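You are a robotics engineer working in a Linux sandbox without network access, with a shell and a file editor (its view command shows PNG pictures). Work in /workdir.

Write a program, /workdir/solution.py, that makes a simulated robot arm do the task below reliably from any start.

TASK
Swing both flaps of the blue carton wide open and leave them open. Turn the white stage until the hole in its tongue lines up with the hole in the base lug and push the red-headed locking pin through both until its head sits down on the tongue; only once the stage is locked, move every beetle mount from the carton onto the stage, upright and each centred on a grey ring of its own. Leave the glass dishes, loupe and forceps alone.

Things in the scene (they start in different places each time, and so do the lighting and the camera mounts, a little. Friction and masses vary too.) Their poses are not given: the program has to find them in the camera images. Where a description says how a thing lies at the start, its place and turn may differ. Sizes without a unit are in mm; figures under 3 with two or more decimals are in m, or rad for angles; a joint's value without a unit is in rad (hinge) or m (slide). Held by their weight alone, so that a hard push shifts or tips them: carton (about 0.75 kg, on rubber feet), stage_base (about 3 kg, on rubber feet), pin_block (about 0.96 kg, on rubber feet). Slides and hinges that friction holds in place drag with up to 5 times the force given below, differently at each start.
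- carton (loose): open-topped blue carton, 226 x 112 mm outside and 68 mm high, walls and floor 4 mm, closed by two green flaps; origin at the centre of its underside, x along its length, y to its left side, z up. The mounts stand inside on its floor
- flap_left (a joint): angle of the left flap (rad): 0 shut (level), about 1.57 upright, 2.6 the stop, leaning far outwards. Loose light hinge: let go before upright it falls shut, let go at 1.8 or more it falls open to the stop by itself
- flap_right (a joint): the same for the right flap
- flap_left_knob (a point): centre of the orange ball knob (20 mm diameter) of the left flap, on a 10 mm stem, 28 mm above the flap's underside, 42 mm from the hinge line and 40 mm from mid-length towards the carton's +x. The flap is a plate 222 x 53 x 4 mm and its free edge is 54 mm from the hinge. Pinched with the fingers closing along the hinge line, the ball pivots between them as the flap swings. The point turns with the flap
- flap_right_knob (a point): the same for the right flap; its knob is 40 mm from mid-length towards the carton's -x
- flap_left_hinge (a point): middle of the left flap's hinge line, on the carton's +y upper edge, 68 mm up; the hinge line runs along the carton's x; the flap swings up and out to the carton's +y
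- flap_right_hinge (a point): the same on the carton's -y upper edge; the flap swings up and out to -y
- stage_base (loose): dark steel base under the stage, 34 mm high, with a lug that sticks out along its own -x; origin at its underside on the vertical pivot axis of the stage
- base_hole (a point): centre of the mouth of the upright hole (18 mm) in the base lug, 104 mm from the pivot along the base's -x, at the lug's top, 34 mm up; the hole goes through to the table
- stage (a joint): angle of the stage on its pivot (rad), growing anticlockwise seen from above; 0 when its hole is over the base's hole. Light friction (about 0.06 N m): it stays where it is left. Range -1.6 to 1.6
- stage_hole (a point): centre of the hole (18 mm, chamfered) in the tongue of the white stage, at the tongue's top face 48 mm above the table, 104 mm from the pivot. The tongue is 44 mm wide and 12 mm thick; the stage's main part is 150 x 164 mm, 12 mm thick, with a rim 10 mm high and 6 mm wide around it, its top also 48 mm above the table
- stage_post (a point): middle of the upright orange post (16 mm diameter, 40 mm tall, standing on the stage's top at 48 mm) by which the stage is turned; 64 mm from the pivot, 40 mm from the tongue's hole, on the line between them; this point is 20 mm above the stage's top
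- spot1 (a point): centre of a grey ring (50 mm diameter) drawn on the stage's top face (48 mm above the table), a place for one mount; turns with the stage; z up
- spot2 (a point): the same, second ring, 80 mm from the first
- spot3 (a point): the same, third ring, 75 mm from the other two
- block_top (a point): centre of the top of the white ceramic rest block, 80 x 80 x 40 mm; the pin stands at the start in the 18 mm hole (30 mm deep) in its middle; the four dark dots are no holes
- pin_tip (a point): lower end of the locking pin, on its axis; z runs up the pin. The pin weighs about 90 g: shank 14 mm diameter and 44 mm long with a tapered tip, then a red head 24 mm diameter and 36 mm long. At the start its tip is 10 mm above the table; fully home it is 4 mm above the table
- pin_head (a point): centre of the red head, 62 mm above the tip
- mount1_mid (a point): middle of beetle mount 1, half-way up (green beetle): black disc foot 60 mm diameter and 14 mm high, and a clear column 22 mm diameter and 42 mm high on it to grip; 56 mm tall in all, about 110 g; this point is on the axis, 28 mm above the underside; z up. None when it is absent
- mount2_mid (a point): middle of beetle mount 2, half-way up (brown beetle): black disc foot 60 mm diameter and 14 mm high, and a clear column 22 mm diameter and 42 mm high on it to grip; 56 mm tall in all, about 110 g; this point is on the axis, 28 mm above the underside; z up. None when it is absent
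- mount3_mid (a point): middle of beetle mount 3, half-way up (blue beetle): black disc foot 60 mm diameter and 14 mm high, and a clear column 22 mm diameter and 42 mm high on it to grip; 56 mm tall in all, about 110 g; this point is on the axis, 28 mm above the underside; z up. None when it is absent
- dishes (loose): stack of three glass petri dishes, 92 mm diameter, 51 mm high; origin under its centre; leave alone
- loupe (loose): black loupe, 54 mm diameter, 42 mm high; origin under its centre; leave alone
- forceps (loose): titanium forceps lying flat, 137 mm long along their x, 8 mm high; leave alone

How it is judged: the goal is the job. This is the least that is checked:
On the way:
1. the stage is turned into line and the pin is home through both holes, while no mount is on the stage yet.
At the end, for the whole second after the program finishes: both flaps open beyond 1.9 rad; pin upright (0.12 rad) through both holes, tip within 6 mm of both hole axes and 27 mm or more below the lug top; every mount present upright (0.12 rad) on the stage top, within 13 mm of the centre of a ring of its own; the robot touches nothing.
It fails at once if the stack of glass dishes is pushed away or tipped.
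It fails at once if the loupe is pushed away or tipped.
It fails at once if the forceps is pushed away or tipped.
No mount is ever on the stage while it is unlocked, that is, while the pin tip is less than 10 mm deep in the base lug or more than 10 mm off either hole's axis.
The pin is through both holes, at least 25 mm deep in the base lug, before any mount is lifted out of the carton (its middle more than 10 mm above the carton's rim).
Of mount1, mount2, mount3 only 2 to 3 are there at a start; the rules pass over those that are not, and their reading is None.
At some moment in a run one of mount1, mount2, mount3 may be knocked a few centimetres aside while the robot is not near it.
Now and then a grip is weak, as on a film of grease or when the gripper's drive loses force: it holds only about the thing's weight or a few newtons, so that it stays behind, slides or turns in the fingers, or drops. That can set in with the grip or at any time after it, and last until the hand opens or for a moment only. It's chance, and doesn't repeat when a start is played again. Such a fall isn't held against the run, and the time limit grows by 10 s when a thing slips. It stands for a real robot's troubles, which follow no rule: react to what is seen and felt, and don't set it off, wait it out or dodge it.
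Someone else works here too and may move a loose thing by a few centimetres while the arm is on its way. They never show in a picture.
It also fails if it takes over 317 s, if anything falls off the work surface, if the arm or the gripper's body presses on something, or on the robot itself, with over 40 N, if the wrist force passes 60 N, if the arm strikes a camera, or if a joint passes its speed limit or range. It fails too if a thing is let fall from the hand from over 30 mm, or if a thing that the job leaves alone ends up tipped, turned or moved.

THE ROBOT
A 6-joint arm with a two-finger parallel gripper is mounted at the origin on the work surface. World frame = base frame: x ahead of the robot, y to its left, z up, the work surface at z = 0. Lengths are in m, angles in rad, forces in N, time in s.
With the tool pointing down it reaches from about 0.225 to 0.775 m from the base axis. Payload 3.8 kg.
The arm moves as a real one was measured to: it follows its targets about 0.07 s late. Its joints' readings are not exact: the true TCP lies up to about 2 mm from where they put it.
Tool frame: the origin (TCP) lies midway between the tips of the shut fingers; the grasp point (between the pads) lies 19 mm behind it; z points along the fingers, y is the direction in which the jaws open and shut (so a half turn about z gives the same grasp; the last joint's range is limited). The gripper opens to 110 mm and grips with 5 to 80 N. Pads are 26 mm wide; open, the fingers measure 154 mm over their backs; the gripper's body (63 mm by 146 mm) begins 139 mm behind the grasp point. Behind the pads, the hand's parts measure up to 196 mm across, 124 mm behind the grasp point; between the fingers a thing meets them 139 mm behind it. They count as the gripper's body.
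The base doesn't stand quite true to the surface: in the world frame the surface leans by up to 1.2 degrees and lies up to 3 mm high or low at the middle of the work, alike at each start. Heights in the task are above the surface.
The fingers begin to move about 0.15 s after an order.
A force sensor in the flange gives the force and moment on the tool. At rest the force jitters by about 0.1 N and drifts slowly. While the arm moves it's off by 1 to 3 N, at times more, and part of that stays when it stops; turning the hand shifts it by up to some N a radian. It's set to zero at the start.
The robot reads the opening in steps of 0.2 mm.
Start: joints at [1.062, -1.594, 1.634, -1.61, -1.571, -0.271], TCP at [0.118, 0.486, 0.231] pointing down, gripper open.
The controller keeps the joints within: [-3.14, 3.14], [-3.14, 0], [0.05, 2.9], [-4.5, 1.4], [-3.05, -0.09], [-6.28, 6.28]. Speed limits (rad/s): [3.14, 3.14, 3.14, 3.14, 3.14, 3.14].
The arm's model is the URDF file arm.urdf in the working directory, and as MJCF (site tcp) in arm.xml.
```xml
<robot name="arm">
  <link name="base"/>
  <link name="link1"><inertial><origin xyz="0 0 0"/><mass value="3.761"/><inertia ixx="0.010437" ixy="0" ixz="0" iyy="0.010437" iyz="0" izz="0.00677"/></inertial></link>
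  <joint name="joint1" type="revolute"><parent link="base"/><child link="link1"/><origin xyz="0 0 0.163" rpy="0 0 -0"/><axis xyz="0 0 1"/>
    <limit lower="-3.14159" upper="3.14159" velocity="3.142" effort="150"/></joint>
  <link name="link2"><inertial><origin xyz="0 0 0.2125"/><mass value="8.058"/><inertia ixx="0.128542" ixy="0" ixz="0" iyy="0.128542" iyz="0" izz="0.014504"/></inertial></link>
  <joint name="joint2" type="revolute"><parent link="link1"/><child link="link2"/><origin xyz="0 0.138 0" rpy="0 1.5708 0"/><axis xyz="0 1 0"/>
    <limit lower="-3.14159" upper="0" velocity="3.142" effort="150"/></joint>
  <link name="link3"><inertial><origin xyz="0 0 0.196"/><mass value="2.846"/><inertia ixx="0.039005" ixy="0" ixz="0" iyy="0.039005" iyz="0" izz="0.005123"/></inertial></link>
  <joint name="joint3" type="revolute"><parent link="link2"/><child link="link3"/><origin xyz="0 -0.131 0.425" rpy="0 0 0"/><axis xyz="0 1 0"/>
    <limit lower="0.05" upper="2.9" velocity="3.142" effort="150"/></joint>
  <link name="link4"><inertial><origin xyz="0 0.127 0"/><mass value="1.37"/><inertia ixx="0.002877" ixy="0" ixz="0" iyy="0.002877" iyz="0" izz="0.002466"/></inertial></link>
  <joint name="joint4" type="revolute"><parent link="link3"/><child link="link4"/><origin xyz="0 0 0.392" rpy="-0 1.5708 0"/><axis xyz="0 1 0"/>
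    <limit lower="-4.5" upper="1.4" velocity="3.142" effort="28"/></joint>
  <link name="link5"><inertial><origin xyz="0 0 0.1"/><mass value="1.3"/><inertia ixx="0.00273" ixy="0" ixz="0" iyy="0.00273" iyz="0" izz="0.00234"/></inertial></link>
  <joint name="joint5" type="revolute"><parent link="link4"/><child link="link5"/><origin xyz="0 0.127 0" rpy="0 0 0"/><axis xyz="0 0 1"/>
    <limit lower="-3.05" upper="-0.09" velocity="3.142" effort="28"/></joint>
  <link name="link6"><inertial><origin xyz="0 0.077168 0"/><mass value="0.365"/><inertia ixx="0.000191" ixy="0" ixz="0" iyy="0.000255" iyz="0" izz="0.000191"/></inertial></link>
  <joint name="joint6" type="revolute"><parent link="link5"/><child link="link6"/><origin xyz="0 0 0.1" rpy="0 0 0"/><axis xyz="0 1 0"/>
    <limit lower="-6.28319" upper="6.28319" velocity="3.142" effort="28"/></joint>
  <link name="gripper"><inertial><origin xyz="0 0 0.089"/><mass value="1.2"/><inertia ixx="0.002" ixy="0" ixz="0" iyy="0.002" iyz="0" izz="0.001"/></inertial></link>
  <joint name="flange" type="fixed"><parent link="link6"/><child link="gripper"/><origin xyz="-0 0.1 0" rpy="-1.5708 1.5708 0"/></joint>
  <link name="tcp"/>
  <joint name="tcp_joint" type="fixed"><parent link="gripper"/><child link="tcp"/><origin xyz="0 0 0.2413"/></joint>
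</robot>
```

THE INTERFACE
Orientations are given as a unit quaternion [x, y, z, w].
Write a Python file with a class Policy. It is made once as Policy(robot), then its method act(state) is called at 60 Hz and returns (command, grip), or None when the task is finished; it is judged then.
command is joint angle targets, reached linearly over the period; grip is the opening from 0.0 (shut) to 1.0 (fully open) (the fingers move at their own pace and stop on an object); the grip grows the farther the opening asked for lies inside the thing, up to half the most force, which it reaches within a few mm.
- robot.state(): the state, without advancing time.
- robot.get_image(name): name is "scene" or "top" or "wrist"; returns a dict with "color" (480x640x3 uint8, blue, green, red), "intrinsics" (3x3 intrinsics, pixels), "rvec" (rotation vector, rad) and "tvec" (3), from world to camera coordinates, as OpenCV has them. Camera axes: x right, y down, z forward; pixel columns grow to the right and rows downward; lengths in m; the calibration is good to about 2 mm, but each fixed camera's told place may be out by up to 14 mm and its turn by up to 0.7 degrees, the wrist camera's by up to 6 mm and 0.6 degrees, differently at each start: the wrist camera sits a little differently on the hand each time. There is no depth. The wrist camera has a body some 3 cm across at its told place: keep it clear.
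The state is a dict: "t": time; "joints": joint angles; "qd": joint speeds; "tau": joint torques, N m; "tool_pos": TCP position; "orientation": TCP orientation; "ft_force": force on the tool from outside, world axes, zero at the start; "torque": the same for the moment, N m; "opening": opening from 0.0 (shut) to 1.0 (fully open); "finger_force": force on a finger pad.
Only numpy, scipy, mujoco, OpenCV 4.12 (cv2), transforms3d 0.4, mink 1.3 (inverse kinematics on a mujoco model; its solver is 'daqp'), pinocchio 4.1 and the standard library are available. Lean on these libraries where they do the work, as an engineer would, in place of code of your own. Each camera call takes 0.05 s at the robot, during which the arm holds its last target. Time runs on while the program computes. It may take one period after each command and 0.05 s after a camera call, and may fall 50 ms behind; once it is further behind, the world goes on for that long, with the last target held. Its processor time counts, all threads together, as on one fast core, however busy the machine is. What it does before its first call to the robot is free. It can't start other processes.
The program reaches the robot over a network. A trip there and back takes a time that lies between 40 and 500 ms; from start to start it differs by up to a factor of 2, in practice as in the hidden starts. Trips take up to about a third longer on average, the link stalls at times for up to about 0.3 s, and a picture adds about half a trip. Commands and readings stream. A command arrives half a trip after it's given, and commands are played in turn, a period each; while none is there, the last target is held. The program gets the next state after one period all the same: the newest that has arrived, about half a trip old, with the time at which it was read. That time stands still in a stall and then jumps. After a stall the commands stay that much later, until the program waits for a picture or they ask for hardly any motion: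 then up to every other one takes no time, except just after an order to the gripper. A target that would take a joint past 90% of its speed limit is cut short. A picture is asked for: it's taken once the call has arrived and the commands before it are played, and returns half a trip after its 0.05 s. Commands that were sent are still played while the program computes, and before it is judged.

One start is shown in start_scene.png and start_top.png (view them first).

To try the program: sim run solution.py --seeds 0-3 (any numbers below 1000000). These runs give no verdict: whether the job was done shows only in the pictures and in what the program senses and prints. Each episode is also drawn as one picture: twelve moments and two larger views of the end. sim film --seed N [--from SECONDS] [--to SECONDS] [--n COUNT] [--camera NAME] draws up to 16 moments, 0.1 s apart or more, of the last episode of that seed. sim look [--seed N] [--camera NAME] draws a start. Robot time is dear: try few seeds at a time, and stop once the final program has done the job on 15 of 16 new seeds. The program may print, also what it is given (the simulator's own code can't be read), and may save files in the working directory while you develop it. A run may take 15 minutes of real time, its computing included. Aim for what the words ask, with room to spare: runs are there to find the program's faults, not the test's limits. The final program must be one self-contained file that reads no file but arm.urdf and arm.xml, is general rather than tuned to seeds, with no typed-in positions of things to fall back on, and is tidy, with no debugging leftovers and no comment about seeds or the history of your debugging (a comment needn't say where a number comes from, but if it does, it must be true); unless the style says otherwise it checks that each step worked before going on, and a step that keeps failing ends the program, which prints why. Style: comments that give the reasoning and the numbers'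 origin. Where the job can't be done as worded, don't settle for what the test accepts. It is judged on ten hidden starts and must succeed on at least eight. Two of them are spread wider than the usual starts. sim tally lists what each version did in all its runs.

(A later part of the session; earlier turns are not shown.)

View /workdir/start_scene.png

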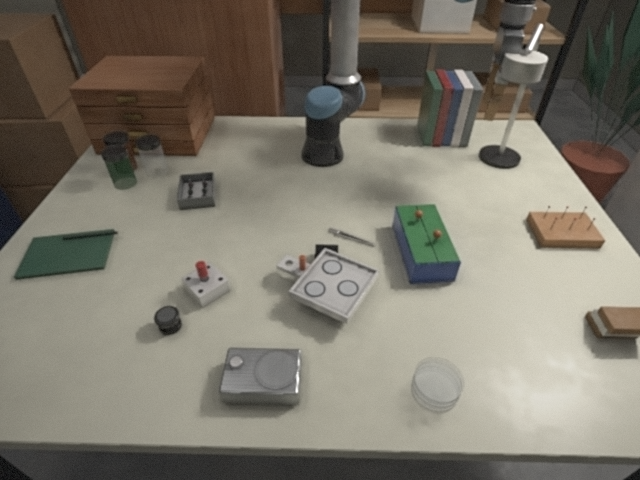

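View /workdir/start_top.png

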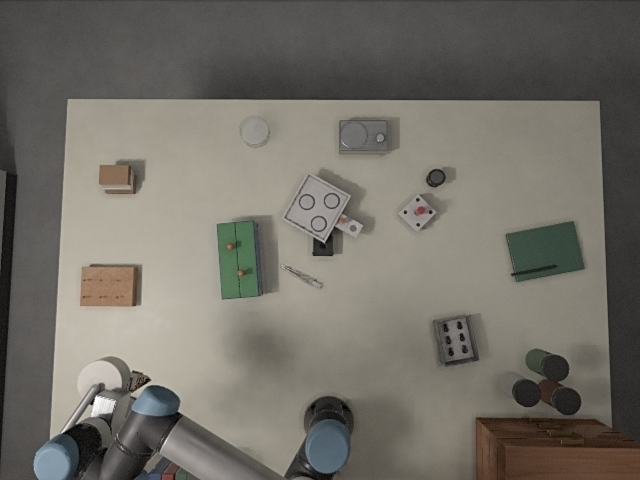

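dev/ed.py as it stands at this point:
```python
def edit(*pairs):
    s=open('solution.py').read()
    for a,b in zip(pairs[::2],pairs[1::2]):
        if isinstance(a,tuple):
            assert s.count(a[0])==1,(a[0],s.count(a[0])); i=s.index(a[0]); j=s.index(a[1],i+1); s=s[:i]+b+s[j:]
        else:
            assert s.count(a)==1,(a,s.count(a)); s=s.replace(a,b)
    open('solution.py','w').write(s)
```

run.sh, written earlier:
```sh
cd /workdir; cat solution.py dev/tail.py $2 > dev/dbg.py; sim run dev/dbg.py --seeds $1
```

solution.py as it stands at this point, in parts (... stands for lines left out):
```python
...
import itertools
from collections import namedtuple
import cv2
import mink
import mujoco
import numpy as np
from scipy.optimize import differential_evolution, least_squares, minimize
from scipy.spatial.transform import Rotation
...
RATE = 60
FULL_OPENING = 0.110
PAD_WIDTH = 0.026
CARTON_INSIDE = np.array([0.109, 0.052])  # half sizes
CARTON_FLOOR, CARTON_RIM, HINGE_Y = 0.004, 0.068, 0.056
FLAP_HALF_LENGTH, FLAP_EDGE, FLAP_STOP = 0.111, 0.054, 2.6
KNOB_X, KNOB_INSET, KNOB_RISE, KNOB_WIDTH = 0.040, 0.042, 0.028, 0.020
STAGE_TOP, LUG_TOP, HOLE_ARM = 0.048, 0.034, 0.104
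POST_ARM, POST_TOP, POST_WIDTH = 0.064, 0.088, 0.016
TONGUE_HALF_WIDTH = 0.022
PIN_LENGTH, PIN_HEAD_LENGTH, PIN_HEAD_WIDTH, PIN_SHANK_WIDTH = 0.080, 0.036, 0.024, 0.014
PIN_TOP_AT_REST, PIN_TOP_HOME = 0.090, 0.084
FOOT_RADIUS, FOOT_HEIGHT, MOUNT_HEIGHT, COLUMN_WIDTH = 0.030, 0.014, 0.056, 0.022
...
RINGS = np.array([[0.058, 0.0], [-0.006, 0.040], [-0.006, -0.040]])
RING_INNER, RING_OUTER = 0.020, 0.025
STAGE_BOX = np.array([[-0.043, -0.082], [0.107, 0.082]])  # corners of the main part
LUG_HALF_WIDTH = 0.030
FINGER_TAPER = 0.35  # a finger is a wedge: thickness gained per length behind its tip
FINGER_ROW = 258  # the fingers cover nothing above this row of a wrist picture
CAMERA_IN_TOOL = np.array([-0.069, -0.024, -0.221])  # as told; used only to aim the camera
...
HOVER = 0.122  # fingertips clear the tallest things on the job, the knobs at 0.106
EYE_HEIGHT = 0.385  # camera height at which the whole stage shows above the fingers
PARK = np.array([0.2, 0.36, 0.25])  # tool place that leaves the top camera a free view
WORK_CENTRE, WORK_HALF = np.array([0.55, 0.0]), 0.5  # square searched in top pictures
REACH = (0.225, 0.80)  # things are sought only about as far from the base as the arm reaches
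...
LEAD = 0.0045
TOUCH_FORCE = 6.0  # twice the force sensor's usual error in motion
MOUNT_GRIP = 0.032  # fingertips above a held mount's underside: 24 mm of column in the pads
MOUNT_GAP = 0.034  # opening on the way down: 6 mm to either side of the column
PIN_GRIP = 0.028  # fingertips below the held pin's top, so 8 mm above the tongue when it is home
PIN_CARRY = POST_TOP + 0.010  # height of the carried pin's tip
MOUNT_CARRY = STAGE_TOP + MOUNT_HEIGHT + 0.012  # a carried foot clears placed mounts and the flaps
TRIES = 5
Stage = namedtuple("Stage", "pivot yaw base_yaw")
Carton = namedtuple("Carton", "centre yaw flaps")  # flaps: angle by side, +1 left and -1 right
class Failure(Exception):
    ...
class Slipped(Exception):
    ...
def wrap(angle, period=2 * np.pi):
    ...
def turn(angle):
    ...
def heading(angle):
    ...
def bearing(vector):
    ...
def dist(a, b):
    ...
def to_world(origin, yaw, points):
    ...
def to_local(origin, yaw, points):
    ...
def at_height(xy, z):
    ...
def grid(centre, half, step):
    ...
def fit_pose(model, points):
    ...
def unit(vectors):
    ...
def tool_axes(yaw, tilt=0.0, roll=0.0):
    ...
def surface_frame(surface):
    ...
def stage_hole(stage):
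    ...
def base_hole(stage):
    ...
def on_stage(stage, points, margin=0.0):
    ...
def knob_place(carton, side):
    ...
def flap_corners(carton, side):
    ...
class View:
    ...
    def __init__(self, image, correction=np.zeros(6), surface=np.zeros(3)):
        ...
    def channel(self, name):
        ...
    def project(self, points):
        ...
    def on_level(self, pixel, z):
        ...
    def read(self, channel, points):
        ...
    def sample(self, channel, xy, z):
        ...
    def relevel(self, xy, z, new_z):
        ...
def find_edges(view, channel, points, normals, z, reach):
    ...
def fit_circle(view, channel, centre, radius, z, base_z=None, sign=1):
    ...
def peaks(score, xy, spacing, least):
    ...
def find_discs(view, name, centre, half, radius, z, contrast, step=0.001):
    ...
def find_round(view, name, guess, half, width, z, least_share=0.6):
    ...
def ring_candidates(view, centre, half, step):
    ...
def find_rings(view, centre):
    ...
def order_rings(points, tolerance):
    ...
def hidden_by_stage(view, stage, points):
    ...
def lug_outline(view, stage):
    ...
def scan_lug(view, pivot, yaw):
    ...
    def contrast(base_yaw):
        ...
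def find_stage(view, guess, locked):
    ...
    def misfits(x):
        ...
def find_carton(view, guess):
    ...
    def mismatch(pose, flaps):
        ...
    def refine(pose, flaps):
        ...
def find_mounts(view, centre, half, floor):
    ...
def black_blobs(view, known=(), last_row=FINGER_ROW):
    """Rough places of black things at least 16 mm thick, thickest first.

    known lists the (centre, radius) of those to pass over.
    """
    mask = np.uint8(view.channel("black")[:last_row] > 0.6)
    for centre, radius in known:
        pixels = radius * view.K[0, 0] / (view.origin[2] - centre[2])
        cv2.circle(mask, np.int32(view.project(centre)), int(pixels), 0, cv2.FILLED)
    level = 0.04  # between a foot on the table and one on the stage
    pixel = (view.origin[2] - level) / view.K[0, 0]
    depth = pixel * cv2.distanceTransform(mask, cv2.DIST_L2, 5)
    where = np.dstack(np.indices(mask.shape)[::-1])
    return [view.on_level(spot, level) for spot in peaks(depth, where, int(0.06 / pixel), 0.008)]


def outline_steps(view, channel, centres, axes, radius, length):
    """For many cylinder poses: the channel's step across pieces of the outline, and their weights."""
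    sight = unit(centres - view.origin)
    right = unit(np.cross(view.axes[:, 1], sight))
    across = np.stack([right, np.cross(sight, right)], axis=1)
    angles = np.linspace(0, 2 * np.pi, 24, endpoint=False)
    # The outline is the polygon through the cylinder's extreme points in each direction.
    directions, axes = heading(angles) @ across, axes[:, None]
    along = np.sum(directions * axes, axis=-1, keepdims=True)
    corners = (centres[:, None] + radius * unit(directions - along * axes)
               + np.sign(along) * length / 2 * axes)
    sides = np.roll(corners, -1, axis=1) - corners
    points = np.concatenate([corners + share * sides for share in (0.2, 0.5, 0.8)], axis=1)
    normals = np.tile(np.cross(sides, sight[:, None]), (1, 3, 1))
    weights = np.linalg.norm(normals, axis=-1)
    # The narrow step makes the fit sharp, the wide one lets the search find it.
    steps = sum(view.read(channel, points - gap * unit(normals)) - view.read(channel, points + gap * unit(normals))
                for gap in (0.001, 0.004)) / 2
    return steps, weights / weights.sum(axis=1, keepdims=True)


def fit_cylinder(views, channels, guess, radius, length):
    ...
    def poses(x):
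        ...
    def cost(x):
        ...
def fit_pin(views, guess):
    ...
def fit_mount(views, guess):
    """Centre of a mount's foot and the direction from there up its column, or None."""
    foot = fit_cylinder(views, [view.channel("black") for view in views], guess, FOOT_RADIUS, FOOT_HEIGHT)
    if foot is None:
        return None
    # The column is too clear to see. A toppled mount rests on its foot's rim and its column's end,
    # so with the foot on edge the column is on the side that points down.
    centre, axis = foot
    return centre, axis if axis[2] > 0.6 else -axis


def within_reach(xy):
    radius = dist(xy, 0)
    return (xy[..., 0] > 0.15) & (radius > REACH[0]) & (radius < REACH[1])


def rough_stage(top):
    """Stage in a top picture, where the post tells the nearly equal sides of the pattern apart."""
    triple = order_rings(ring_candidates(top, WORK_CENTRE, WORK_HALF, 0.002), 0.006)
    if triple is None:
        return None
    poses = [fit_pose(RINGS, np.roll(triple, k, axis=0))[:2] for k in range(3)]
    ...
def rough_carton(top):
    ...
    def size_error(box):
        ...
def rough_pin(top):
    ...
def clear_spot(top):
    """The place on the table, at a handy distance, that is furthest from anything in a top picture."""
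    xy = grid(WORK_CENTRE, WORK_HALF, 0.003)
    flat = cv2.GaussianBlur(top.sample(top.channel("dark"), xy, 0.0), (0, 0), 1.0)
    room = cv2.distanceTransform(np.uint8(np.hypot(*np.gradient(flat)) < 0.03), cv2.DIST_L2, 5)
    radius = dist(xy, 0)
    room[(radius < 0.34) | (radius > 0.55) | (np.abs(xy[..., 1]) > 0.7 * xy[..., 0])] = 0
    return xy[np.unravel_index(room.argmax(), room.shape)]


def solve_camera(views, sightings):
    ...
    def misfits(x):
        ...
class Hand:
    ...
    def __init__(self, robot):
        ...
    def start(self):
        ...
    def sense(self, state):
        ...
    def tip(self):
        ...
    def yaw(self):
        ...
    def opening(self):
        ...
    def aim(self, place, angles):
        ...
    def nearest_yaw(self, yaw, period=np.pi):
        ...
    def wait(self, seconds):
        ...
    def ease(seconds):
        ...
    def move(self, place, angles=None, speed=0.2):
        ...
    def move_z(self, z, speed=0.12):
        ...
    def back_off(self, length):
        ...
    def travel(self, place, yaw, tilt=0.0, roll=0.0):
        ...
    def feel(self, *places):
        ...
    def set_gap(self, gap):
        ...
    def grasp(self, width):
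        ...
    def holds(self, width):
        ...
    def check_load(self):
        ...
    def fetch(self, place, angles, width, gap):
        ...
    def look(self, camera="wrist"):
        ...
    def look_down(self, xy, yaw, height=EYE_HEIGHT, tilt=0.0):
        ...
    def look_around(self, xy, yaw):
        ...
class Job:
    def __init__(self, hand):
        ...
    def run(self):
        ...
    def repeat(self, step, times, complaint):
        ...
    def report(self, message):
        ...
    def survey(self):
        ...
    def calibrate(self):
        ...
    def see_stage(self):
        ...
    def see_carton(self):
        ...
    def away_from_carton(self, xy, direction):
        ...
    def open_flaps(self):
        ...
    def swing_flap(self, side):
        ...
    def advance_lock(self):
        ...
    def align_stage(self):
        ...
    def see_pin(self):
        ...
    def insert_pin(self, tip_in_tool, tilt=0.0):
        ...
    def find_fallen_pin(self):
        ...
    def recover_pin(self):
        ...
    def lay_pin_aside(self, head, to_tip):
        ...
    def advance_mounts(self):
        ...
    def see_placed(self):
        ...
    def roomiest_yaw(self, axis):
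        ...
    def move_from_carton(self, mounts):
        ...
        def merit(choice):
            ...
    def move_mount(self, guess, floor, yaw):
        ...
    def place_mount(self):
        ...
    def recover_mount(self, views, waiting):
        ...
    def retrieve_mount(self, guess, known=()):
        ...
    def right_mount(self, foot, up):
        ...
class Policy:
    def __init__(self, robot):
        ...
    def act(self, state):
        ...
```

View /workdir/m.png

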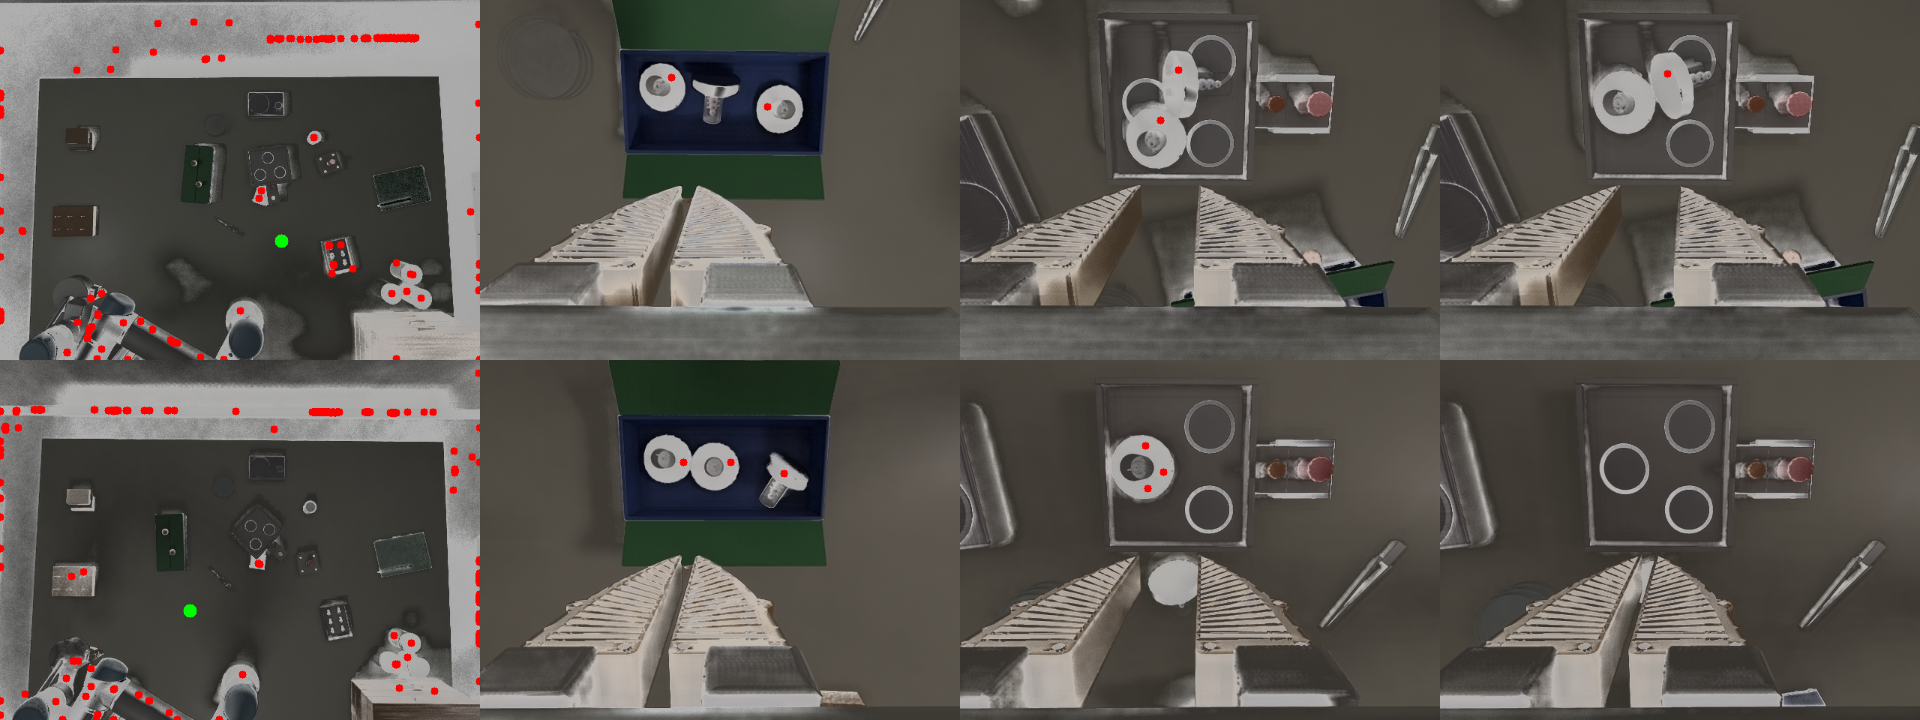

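```bash
cd /workdir; cat > dev/e5.py <<'E'
from ed import edit
edit('at least 16 mm thick, thickest first','at least 9 mm thick (which a ring is not), largest first',
('    depth = pixel * cv2.distanceTransform','def outline_steps'),'''    size = max(round(0.009 / pixel), 2)
    mask = cv2.morphologyEx(mask, cv2.MORPH_OPEN, cv2.getStructuringElement(cv2.MORPH_ELLIPSE, (size, size)))
    cover = cv2.GaussianBlur(np.float32(mask), (0, 0), 0.015 / pixel)
    where = np.dstack(np.indices(mask.shape)[::-1])
    return [view.on_level(spot, level) for spot in peaks(cover, where, int(0.04 / pixel), 0.25)]


''',
('    # The column is too clear to see.','def within_reach'),'''    centre, axis = foot
    if axis[2] > 0.6:
        return centre, axis
    # With the foot on edge, the clear column is on the side where its beetle shows as fine detail.
    # It is also likelier to point down, since a toppled mount rests on its column's end or on no column.
    ends, level = np.array([axis, -axis]), unit(np.cross(axis, [0, 0, 1]))
    along, across = np.meshgrid(np.linspace(0.02, 0.05, 16), np.linspace(-0.011, 0.011, 12))
    points = centre + along.reshape(-1, 1) * ends[:, None] + across.reshape(-1, 1) * level
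    detail = [np.hypot(*np.gradient(cv2.GaussianBlur(view.channel("dark"), (0, 0), 0.7))) for view in views]
    shown = np.mean([np.minimum(view.read(edges, points) / 0.04, 1) for view, edges in zip(views, detail)],
                    axis=(0, 2))
    return centre, ends[np.argmax(shown - 0.5 * ends[:, 2])]


''','> 0.7 * xy[..., 0])','> 0.5 * xy[..., 0])')
E
python3 dev/e5.py; sh dev/run.sh 5-6 dev/i1.py;  sh dev/run.sh 7-8 dev/i2.py
```

```text
seed 5: ran (203.96 s, 6.12 s of it while the program computed)
  peaks (forces smoothed over 0.04 s; joint_speed as a share of its limit): {'wrist_N': 36.61, 'joint_speed': 0.56}; upsets: ['mount3 knocked at 54.3 s']
  printed:
    19 s: opening the left flap
    28 s: opening the right flap
    40 s: turning the stage by -0.442 rad
    53 s: picking up the pin
    73 s: the stage is locked
    75 s: picking up a mount
    INJECT at 82.3 (+1.8) [ 0.5985  0.1113  0.1534 -5.0515  0.      0.    ]
    84 s: it slipped out of the fingers
    89 s: a mount is missing
    95 s: righting a toppled mount
    INJECT at 105.7 (+2.6) [ 0.6334 -0.0091  0.0842 -4.708   0.     -0.4603]
    107 s: it slipped out of the fingers
    111 s: a mount is missing
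    117 s: righting a toppled mount
    INJECT at 127.3 (+2.7) [ 0.6144  0.0076  0.0853 -4.4131  0.     -0.5228]
    146 s: a mount is missing
    149 s: picking up a stray mount
    170 s: picking up a mount
    184 s: picking up a mount
    202 s: done: flaps open, stage locked, 3 mounts on their rings
    log 74406 surface [-0.0077  0.0114 -0.0022]
seed 6: ran (187.26 s, 4.53 s of it while the program computed)
  peaks (forces smoothed over 0.04 s; joint_speed as a share of its limit): {'wrist_N': 44.7, 'joint_speed': 0.69}; upsets: ['mount1 knocked at 26.6 s']
  printed:
    18 s: opening the left flap
    27 s: opening the right flap
    40 s: turning the stage by -0.943 rad
    55 s: picking up the pin
    75 s: the stage is locked
    78 s: picking up a mount
    INJECT at 84.6 (+1.6) [ 0.4967  0.2916  0.1485 -4.716   0.      0.    ]
    86 s: it slipped out of the fingers
    91 s: a mount is missing
    95 s: righting a toppled mount
    INJECT at 106.1 (+2.4) [ 0.4856  0.2859  0.0413 -3.5131  0.      0.2941]
    112 s: a mount is missing
    117 s: righting a toppled mount
    INJECT at 126.5 (+2.9) [ 0.4873  0.2892  0.132  -3.5189  0.      0.1994]
    129 s: it slipped out of the fingers
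    135 s: picking up a mount
    152 s: picking up a mount
    167 s: picking up a mount
    185 s: done: flaps open, stage locked, 3 mounts on their rings
    log 88284 surface [-0.0082  0.0119 -0.0025]
seed 5 drawn, picture: /workdir/pics/film_20_5.png
seed 6 drawn, picture: /workdir/pics/film_20_6.png
2 run
seed 7: ran (314.4 s, 5.48 s of it while the program computed)
  peaks (forces smoothed over 0.04 s; joint_speed as a share of its limit): {'wrist_N': 18.62, 'joint_speed': 0.71}; upsets: ['mount2 knocked at 35.5 s']
  printed:
    17 s: opening the left flap
    27 s: opening the right flap
    39 s: turning the stage by -1.037 rad
    54 s: picking up the pin
    64 s: picking up the pin
    INJECT at 70.1 (+1.9) [ 0.4907 -0.2478  0.1579 -2.0274  0.      0.    ]
    73 s: it slipped out of the fingers
    88 s: moving the fallen pin into the clear
    118 s: moving the fallen pin into the clear
    148 s: moving the fallen pin into the clear
    176 s: moving the fallen pin into the clear
    207 s: moving the fallen pin into the clear
    235 s: moving the fallen pin into the clear
    264 s: moving the fallen pin into the clear
    293 s: moving the fallen pin into the clear
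    312 s: stopped: the pin would not go home
    log 84945 surface [-0.0083  0.0122 -0.0028]
seed 8: stopped at 317.01 s: out of time (317.01 s, 6.49 s of it while the program computed)
  peaks (forces smoothed over 0.04 s; joint_speed as a share of its limit): {'wrist_N': 30.94, 'joint_speed': 0.61}; upsets: ['mount3 knocked at 15.1 s', 'stage_base was moved 16 mm at 38.1 s']
  printed:
    17 s: opening the left flap
    26 s: opening the right flap
    39 s: turning the stage by -0.487 rad
    53 s: picking up the pin
    INJECT at 58.9 (+1.9) [ 0.5609 -0.1608  0.1556 -5.7497  0.      0.    ]
    60 s: it slipped out of the fingers
    73 s: moving the fallen pin into the clear
    100 s: moving the fallen pin into the clear
    130 s: moving the fallen pin into the clear
    159 s: moving the fallen pin into the clear
    185 s: moving the fallen pin into the clear
    217 s: moving the fallen pin into the clear
    245 s: moving the fallen pin into the clear
    273 s: moving the fallen pin into the clear
    302 s: moving the fallen pin into the clear
seed 7 drawn, picture: /workdir/pics/film_22_7.png
seed 8 drawn, picture: /workdir/pics/film_22_8.png
2 run
```

```bash
cd /workdir; sed -n '/INJECT/,$p' dev/txt_84945 | grep -v -E "find_round|find_stage" | head -40; sed -n '/INJECT/,$p' dev/txt_74406 | grep -v -E "find_round|find_stage|find_carton" | head -60;  sed -n '/INJECT/,$p' dev/txt_88284 | grep -v -E "find_round|find_stage|find_carton" | head -40; sed -n '/picking up the pin/,/INJ/p' dev/txt_84945
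```

```text
  [70.1 #19] INJECT [ 0.4907 -0.2478  0.1579 -2.0274  0.      0.    ]
  [72.9 #20] ** it slipped out of the fingers
  [77.3 #22] see_pin None pose [ 0.3697 -0.2998  0.164  -2.9177  0.      0.    ] open 0.0600 ff 0.0
  [82.3 #24] rough_pin [0.65  0.344]
  [87.8 #28] fit_pin ([0.6573 0.2708 0.0646], [ 0.0089  0.7818 -0.6235])
  [87.8 #28] ** moving the fallen pin into the clear
  [93.8 #28] feel True pose [ 0.6573  0.2708  0.0566 -1.5822  0.      0.    ] open 0.0360 ff 0.0
  [94.8 #28] grasp False pose [ 0.6573  0.2708  0.0566 -1.5822  0.      0.    ] open 0.0356 ff 0.0
  [95.6 #28] fetch False pose [ 0.6573  0.2708  0.122  -1.5822  0.      0.    ] open 0.0360 ff 0.0
  [101.1 #28] feel True pose [ 0.6576  0.2959  0.0367 -1.5822  0.      0.    ] open 0.0261 ff 0.2
  [102.5 #28] grasp False pose [ 0.6576  0.2959  0.0367 -1.5822  0.      0.    ] open 0.0256 ff 0.0
  [103.5 #28] fetch False pose [ 0.6576  0.2959  0.122  -1.5822  0.      0.    ] open 0.0261 ff 0.0
  [108.9 #28] feel False pose [ 0.6575  0.288   0.0683 -3.153   0.      0.    ] open 0.0919 ff 4.1
  [109.6 #28] fetch False pose [ 0.6575  0.288   0.122  -3.153   0.      0.    ] open 0.0919 ff 0.0
  [113.8 #30] see_pin None pose [ 0.5847  0.2789  0.164  -2.9179  0.      0.    ] open 0.0600 ff 0.0
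  [118.2 #34] fit_pin ([0.6478 0.3397 0.0618], [ 0.0044 -0.9801  0.1986])
  [118.2 #34] ** moving the fallen pin into the clear
  [124.5 #34] feel True pose [ 0.6478  0.3397  0.0538 -1.5663  0.      0.    ] open 0.0360 ff 0.0
  [125.5 #34] grasp False pose [ 0.6478  0.3397  0.0538 -1.5663  0.      0.    ] open 0.0356 ff 0.0
  [126.3 #34] fetch False pose [ 0.6478  0.3397  0.122  -1.5663  0.      0.    ] open 0.0360 ff 0.0
  [130.6 #34] feel True pose [ 0.6479  0.3084  0.0601 -1.5663  0.      0.    ] open 0.0261 ff 0.0
  [131.7 #34] grasp False pose [ 0.6479  0.3084  0.0601 -1.5663  0.      0.    ] open 0.0256 ff 0.0
  [132.4 #34] fetch False pose [ 0.6479  0.3084  0.122  -1.5663  0.      0.    ] open 0.0261 ff 0.0
  [138.0 #34] feel False pose [ 0.6479  0.3182  0.0657 -3.1371  0.      0.    ] open 0.0919 ff 4.5
  [138.7 #34] fetch False pose [ 0.6479  0.3182  0.122  -3.1371  0.      0.    ] open 0.0919 ff 0.0
  [143.6 #36] see_pin None pose [ 0.7204  0.3316  0.164  -6.0595  0.      0.    ] open 0.0600 ff 0.0
  [147.8 #40] fit_pin ([0.6391 0.2708 0.0705], [-0.0114  0.9387 -0.3446])
  [147.8 #40] ** moving the fallen pin into the clear
  [153.4 #40] feel True pose [ 0.6391  0.2708  0.0625 -4.7002  0.      0.    ] open 0.0360 ff 0.0
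  [154.4 #40] grasp False pose [ 0.6391  0.2708  0.0625 -4.7002  0.      0.    ] open 0.0356 ff 0.0
  [155.1 #40] fetch False pose [ 0.6391  0.2708  0.122  -4.7002  0.      0.    ] open 0.0360 ff 0.0
  [159.7 #40] feel True pose [ 0.6387  0.3008  0.0515 -4.7002  0.      0.    ] open 0.0261 ff 0.0
  [160.8 #40] grasp False pose [ 0.6387  0.3008  0.0515 -4.7002  0.      0.    ] open 0.0256 ff 0.0
  [161.7 #40] fetch False pose [ 0.6387  0.3008  0.122  -4.7002  0.      0.    ] open 0.0261 ff 0.0
  [167.2 #40] feel False pose [ 0.6389  0.2915  0.0657 -6.271   0.      0.    ] open 0.0919 ff 4.4
  [167.9 #40] fetch False pose [ 0.6389  0.2915  0.122  -6.271   0.      0.    ] open 0.0919 ff 0.0
  [172.2 #42] see_pin None pose [ 0.7117  0.2627  0.164  -6.0593  0.      0.    ] open 0.0600 ff 0.0
  [176.3 #46] fit_pin ([0.6293 0.3398 0.061 ], [-0.0055 -0.9722  0.2339])
  [176.3 #46] ** moving the fallen pin into the clear
  [182.7 #46] feel True pose [ 0.6293  0.3398  0.053  -4.718   0.      0.    ] open 0.0360 ff 0.0
  [82.3 #22] INJECT [ 0.5985  0.1113  0.1534 -5.0515  0.      0.    ]
  [83.3 #23] find_mounts []
  [84.4 #23] ** it slipped out of the fingers
  [87.1 #24] find_mounts [[0.5109 0.1904], [0.6557 0.15  ]]
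  [89.1 #25] find_mounts []
  [89.1 #25] ** a mount is missing
  [89.1 #25] black_blobs []
  [89.1 #25] black_blobs []
  [90.9 #26] black_blobs [[ 0.7277 -0.2903], [ 0.6394 -0.0093], [0.5181 0.0852]]
  [95.0 #29] black_blobs [[ 0.6388 -0.0093], [0.5237 0.0958]]
  [95.0 #29] fit_mount ([ 0.6401 -0.009   0.0257], [-0.8959 -0.0039 -0.4442])
  [95.0 #29] ** righting a toppled mount
  [102.1 #29] feel True pose [ 0.6334 -0.0091  0.0392 -4.708   0.     -0.4603] open 0.0300 ff 0.0
  [103.2 #29] grasp True pose [ 0.6334 -0.0091  0.0392 -4.708   0.     -0.4603] open 0.0118 ff 24.9
  [105.7 #29] INJECT [ 0.6334 -0.0091  0.0842 -4.708   0.     -0.4603]
  [105.8 #29] feel True pose [ 0.6334 -0.0091  0.0842 -4.708   0.     -0.4603] open 0.0115 ff 24.9
  [106.9 #29] ** it slipped out of the fingers
  [109.0 #30] find_mounts [[0.5108 0.1905], [0.6556 0.15  ]]
  [111.0 #31] find_mounts []
  [111.0 #31] ** a mount is missing
  [111.0 #31] black_blobs []
  [111.0 #31] black_blobs []
  [112.8 #32] black_blobs [[ 0.7275 -0.2899], [0.6212 0.007 ]]
  [116.9 #35] black_blobs [[0.6192 0.0094]]
  [116.9 #35] fit_mount ([0.6215 0.0099 0.0271], [-0.8279 -0.2555 -0.4993])
  [116.9 #35] ** righting a toppled mount
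  [123.9 #35] feel True pose [ 0.6144  0.0076  0.0401 -4.4131  0.     -0.5228] open 0.0300 ff 0.1
  [124.7 #35] grasp True pose [ 0.6144  0.0076  0.0401 -4.4131  0.     -0.5228] open 0.0109 ff 39.7
  [127.3 #35] feel True pose [ 0.6144  0.0076  0.0851 -4.4131  0.     -0.5228] open 0.0109 ff 39.5
  [127.3 #35] INJECT [ 0.6144  0.0076  0.0853 -4.4131  0.     -0.5228]
  [128.4 #35] fetch True pose [ 0.6144  0.0076  0.17   -4.4131  0.     -0.5228] open 0.0109 ff 39.8
  [136.4 #35] feel True pose [ 0.305  -0.152   0.0332 -6.7455  0.      0.7708] open 0.0109 ff 39.8
  [143.7 #36] find_mounts [[0.5108 0.1904], [0.6557 0.15  ]]
  [145.6 #37] find_mounts []
  [145.6 #37] ** a mount is missing
  [145.6 #37] black_blobs [[ 0.3424 -0.1334]]
  [145.6 #37] black_blobs []
  [149.1 #40] black_blobs [[ 0.3154 -0.1468], [ 0.0967 -0.0169], [ 0.5155 -0.1284]]
  [149.1 #40] fit_mount ([ 0.3052 -0.1472  0.0048], [-0.0665  0.0615  0.9959])
  [149.1 #40] ** picking up a stray mount
  [155.8 #40] feel True pose [ 0.3035 -0.1457  0.0297 -6.0293  0.0491 -0.0763] open 0.0381 ff 0.0
  [156.5 #40] grasp True pose [ 0.3035 -0.1457  0.0297 -6.0293  0.0491 -0.0763] open 0.0169 ff 39.8
  [159.7 #40] feel True pose [ 0.3035 -0.1457  0.0747 -6.0293  0.0491 -0.0763] open 0.0169 ff 39.7
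  [160.9 #40] fetch True pose [ 0.3035 -0.1457  0.17   -6.0293  0.0491 -0.0763] open 0.0169 ff 39.7
  [162.9 #41] find_mounts []
  [166.4 #41] feel False pose [ 0.6425 -0.1289  0.0795 -5.0321  0.      0.    ] open 0.0169 ff 39.7
  [169.6 #42] find_mounts [[0.6556 0.15  ], [0.5108 0.1905]]
  [169.6 #42] ** picking up a mount
  [170.8 #43] find_mounts [[0.5108 0.1906]]
  [174.1 #43] feel True pose [ 0.5108  0.1906  0.036  -5.0615  0.      0.    ] open 0.0339 ff 0.0
  [174.8 #43] grasp True pose [ 0.5108  0.1906  0.036  -5.0615  0.      0.    ] open 0.0166 ff 40.0
  [177.8 #44] find_mounts [[ 0.642  -0.1277]]
  [181.4 #44] feel False pose [ 0.5947 -0.0705  0.0804 -5.0323  0.      0.    ] open 0.0166 ff 40.0
  [184.3 #45] find_mounts [[0.6557 0.15  ]]
  [184.3 #45] ** picking up a mount
  [185.6 #46] find_mounts [[0.6554 0.1505]]
  [188.9 #46] feel True pose [ 0.6556  0.1502  0.036  -5.5851  0.      0.    ] open 0.0339 ff 0.4
  [189.6 #46] grasp True pose [ 0.6556  0.1502  0.036  -5.5851  0.      0.    ] open 0.0166 ff 40.0
  [192.0 #47] find_mounts [[ 0.6415 -0.1289], [ 0.595  -0.0714]]
  [196.3 #47] feel False pose [ 0.5682 -0.1458  0.0853 -5.0325  0.      0.    ] open 0.0157 ff 40.0
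  [84.6 #22] INJECT [ 0.4967  0.2916  0.1485 -4.716   0.      0.    ]
  [86.1 #22] ** it slipped out of the fingers
  [88.6 #23] find_mounts [[0.5612 0.2728], [0.6301 0.2734]]
  [91.0 #24] find_mounts []
  [91.0 #24] ** a mount is missing
  [91.0 #24] black_blobs []
  [91.0 #24] black_blobs [[0.4863 0.2842]]
  [95.5 #27] black_blobs [[0.4871 0.2839]]
  [95.5 #27] fit_mount ([0.4841 0.2818 0.0268], [ 0.3474  0.8918 -0.2899])
  [95.5 #27] ** righting a toppled mount
  [102.9 #27] feel True pose [ 0.4856  0.2859  0.0412 -3.5131  0.      0.2941] open 0.0300 ff 0.0
  [103.7 #27] grasp True pose [ 0.4856  0.2859  0.0412 -3.5131  0.      0.2941] open 0.0111 ff 39.5
  [105.1 #27] feel False pose [ 0.4856  0.2859  0.0477 -3.5131  0.      0.2941] open 0.0111 ff 39.4
  [106.1 #27] INJECT [ 0.4856  0.2859  0.0413 -3.5131  0.      0.2941]
  [106.5 #27] feel False pose [ 0.4856  0.2859  0.042  -3.5131  0.      0.2941] open 0.0143 ff 2.1
  [108.0 #27] fetch False pose [ 0.4945  0.3087  0.122  -3.5131  0.      0.2941] open 0.0300 ff 0.0
  [109.9 #28] find_mounts [[0.6297 0.2735], [0.5615 0.2725]]
  [112.3 #29] find_mounts []
  [112.3 #29] ** a mount is missing
  [112.3 #29] black_blobs []
  [112.3 #29] black_blobs [[0.4896 0.2872]]
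  [116.6 #32] black_blobs [[0.4897 0.2876]]
  [116.6 #32] fit_mount ([0.4862 0.2864 0.0343], [ 0.3611  0.9112 -0.1981])
  [116.6 #32] ** righting a toppled mount
  [122.8 #32] feel True pose [ 0.4873  0.2892  0.049  -3.5189  0.      0.1994] open 0.0300 ff 0.0
  [123.6 #32] grasp True pose [ 0.4873  0.2892  0.049  -3.5189  0.      0.1994] open 0.0095 ff 39.4
  [126.0 #32] feel True pose [ 0.4873  0.2892  0.094  -3.5189  0.      0.1994] open 0.0095 ff 39.3
  [126.5 #32] INJECT [ 0.4873  0.2892  0.132  -3.5189  0.      0.1994]
  [127.0 #32] fetch True pose [ 0.4873  0.2892  0.17   -3.5189  0.      0.1994] open 0.0145 ff 0.0
  [129.4 #32] ** it slipped out of the fingers
  [133.0 #33] find_mounts [[0.4861 0.3004], [0.5616 0.2728], [0.6299 0.2734]]
  [135.4 #34] find_mounts []
  [135.4 #34] ** picking up a mount
  [137.7 #35] find_mounts [[0.486  0.2996]]
  [140.9 #35] feel True pose [ 0.4861  0.3     0.036  -4.7124  0.      0.    ] open 0.0339 ff 0.0
  [141.7 #35] grasp True pose [ 0.4861  0.3     0.036  -4.7124  0.      0.    ] open 0.0166 ff 40.0
  [145.0 #36] find_mounts []
  [148.5 #36] feel False pose [ 0.6467 -0.0857  0.0807 -4.8322  0.      0.    ] open 0.0166 ff 40.0
  [151.9 #37] find_mounts [[0.5616 0.2729], [0.6301 0.2736]]
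  [151.9 #37] ** picking up a mount
  [53.7 #16] ** picking up the pin
  [57.1 #16] feel True pose [ 0.4421 -0.3075  0.0598 -6.0588  0.      0.    ] open 0.0600 ff 0.0
  [58.8 #16] grasp False pose [ 0.4421 -0.3075  0.0598 -6.0588  0.      0.    ] open 0.0596 ff 0.0
  [61.1 #17] find_round [ 0.4712 -0.1333]
  [61.1 #17] find_stage ([ 0.5336 -0.1194], 0.2192, 0.2241)
  [63.3 #18] find_round [ 0.4423 -0.3079]
  [64.3 #19] find_round [ 0.4428 -0.3081]
  [64.3 #19] see_pin [ 0.4423 -0.3079  0.0882] pose [ 0.4423 -0.3079  0.137  -2.9175  0.      0.    ] open 0.0600 ff 0.0
  [64.3 #19] ** picking up the pin
  [67.3 #19] feel True pose [ 0.4423 -0.3079  0.0602 -2.9175  0.      0.    ] open 0.0600 ff 0.0
  [68.2 #19] grasp True pose [ 0.4423 -0.3079  0.0602 -2.9175  0.      0.    ] open 0.0194 ff 40.0
  [70.1 #19] INJECT [ 0.4907 -0.2478  0.1579 -2.0274  0.      0.    ]
```

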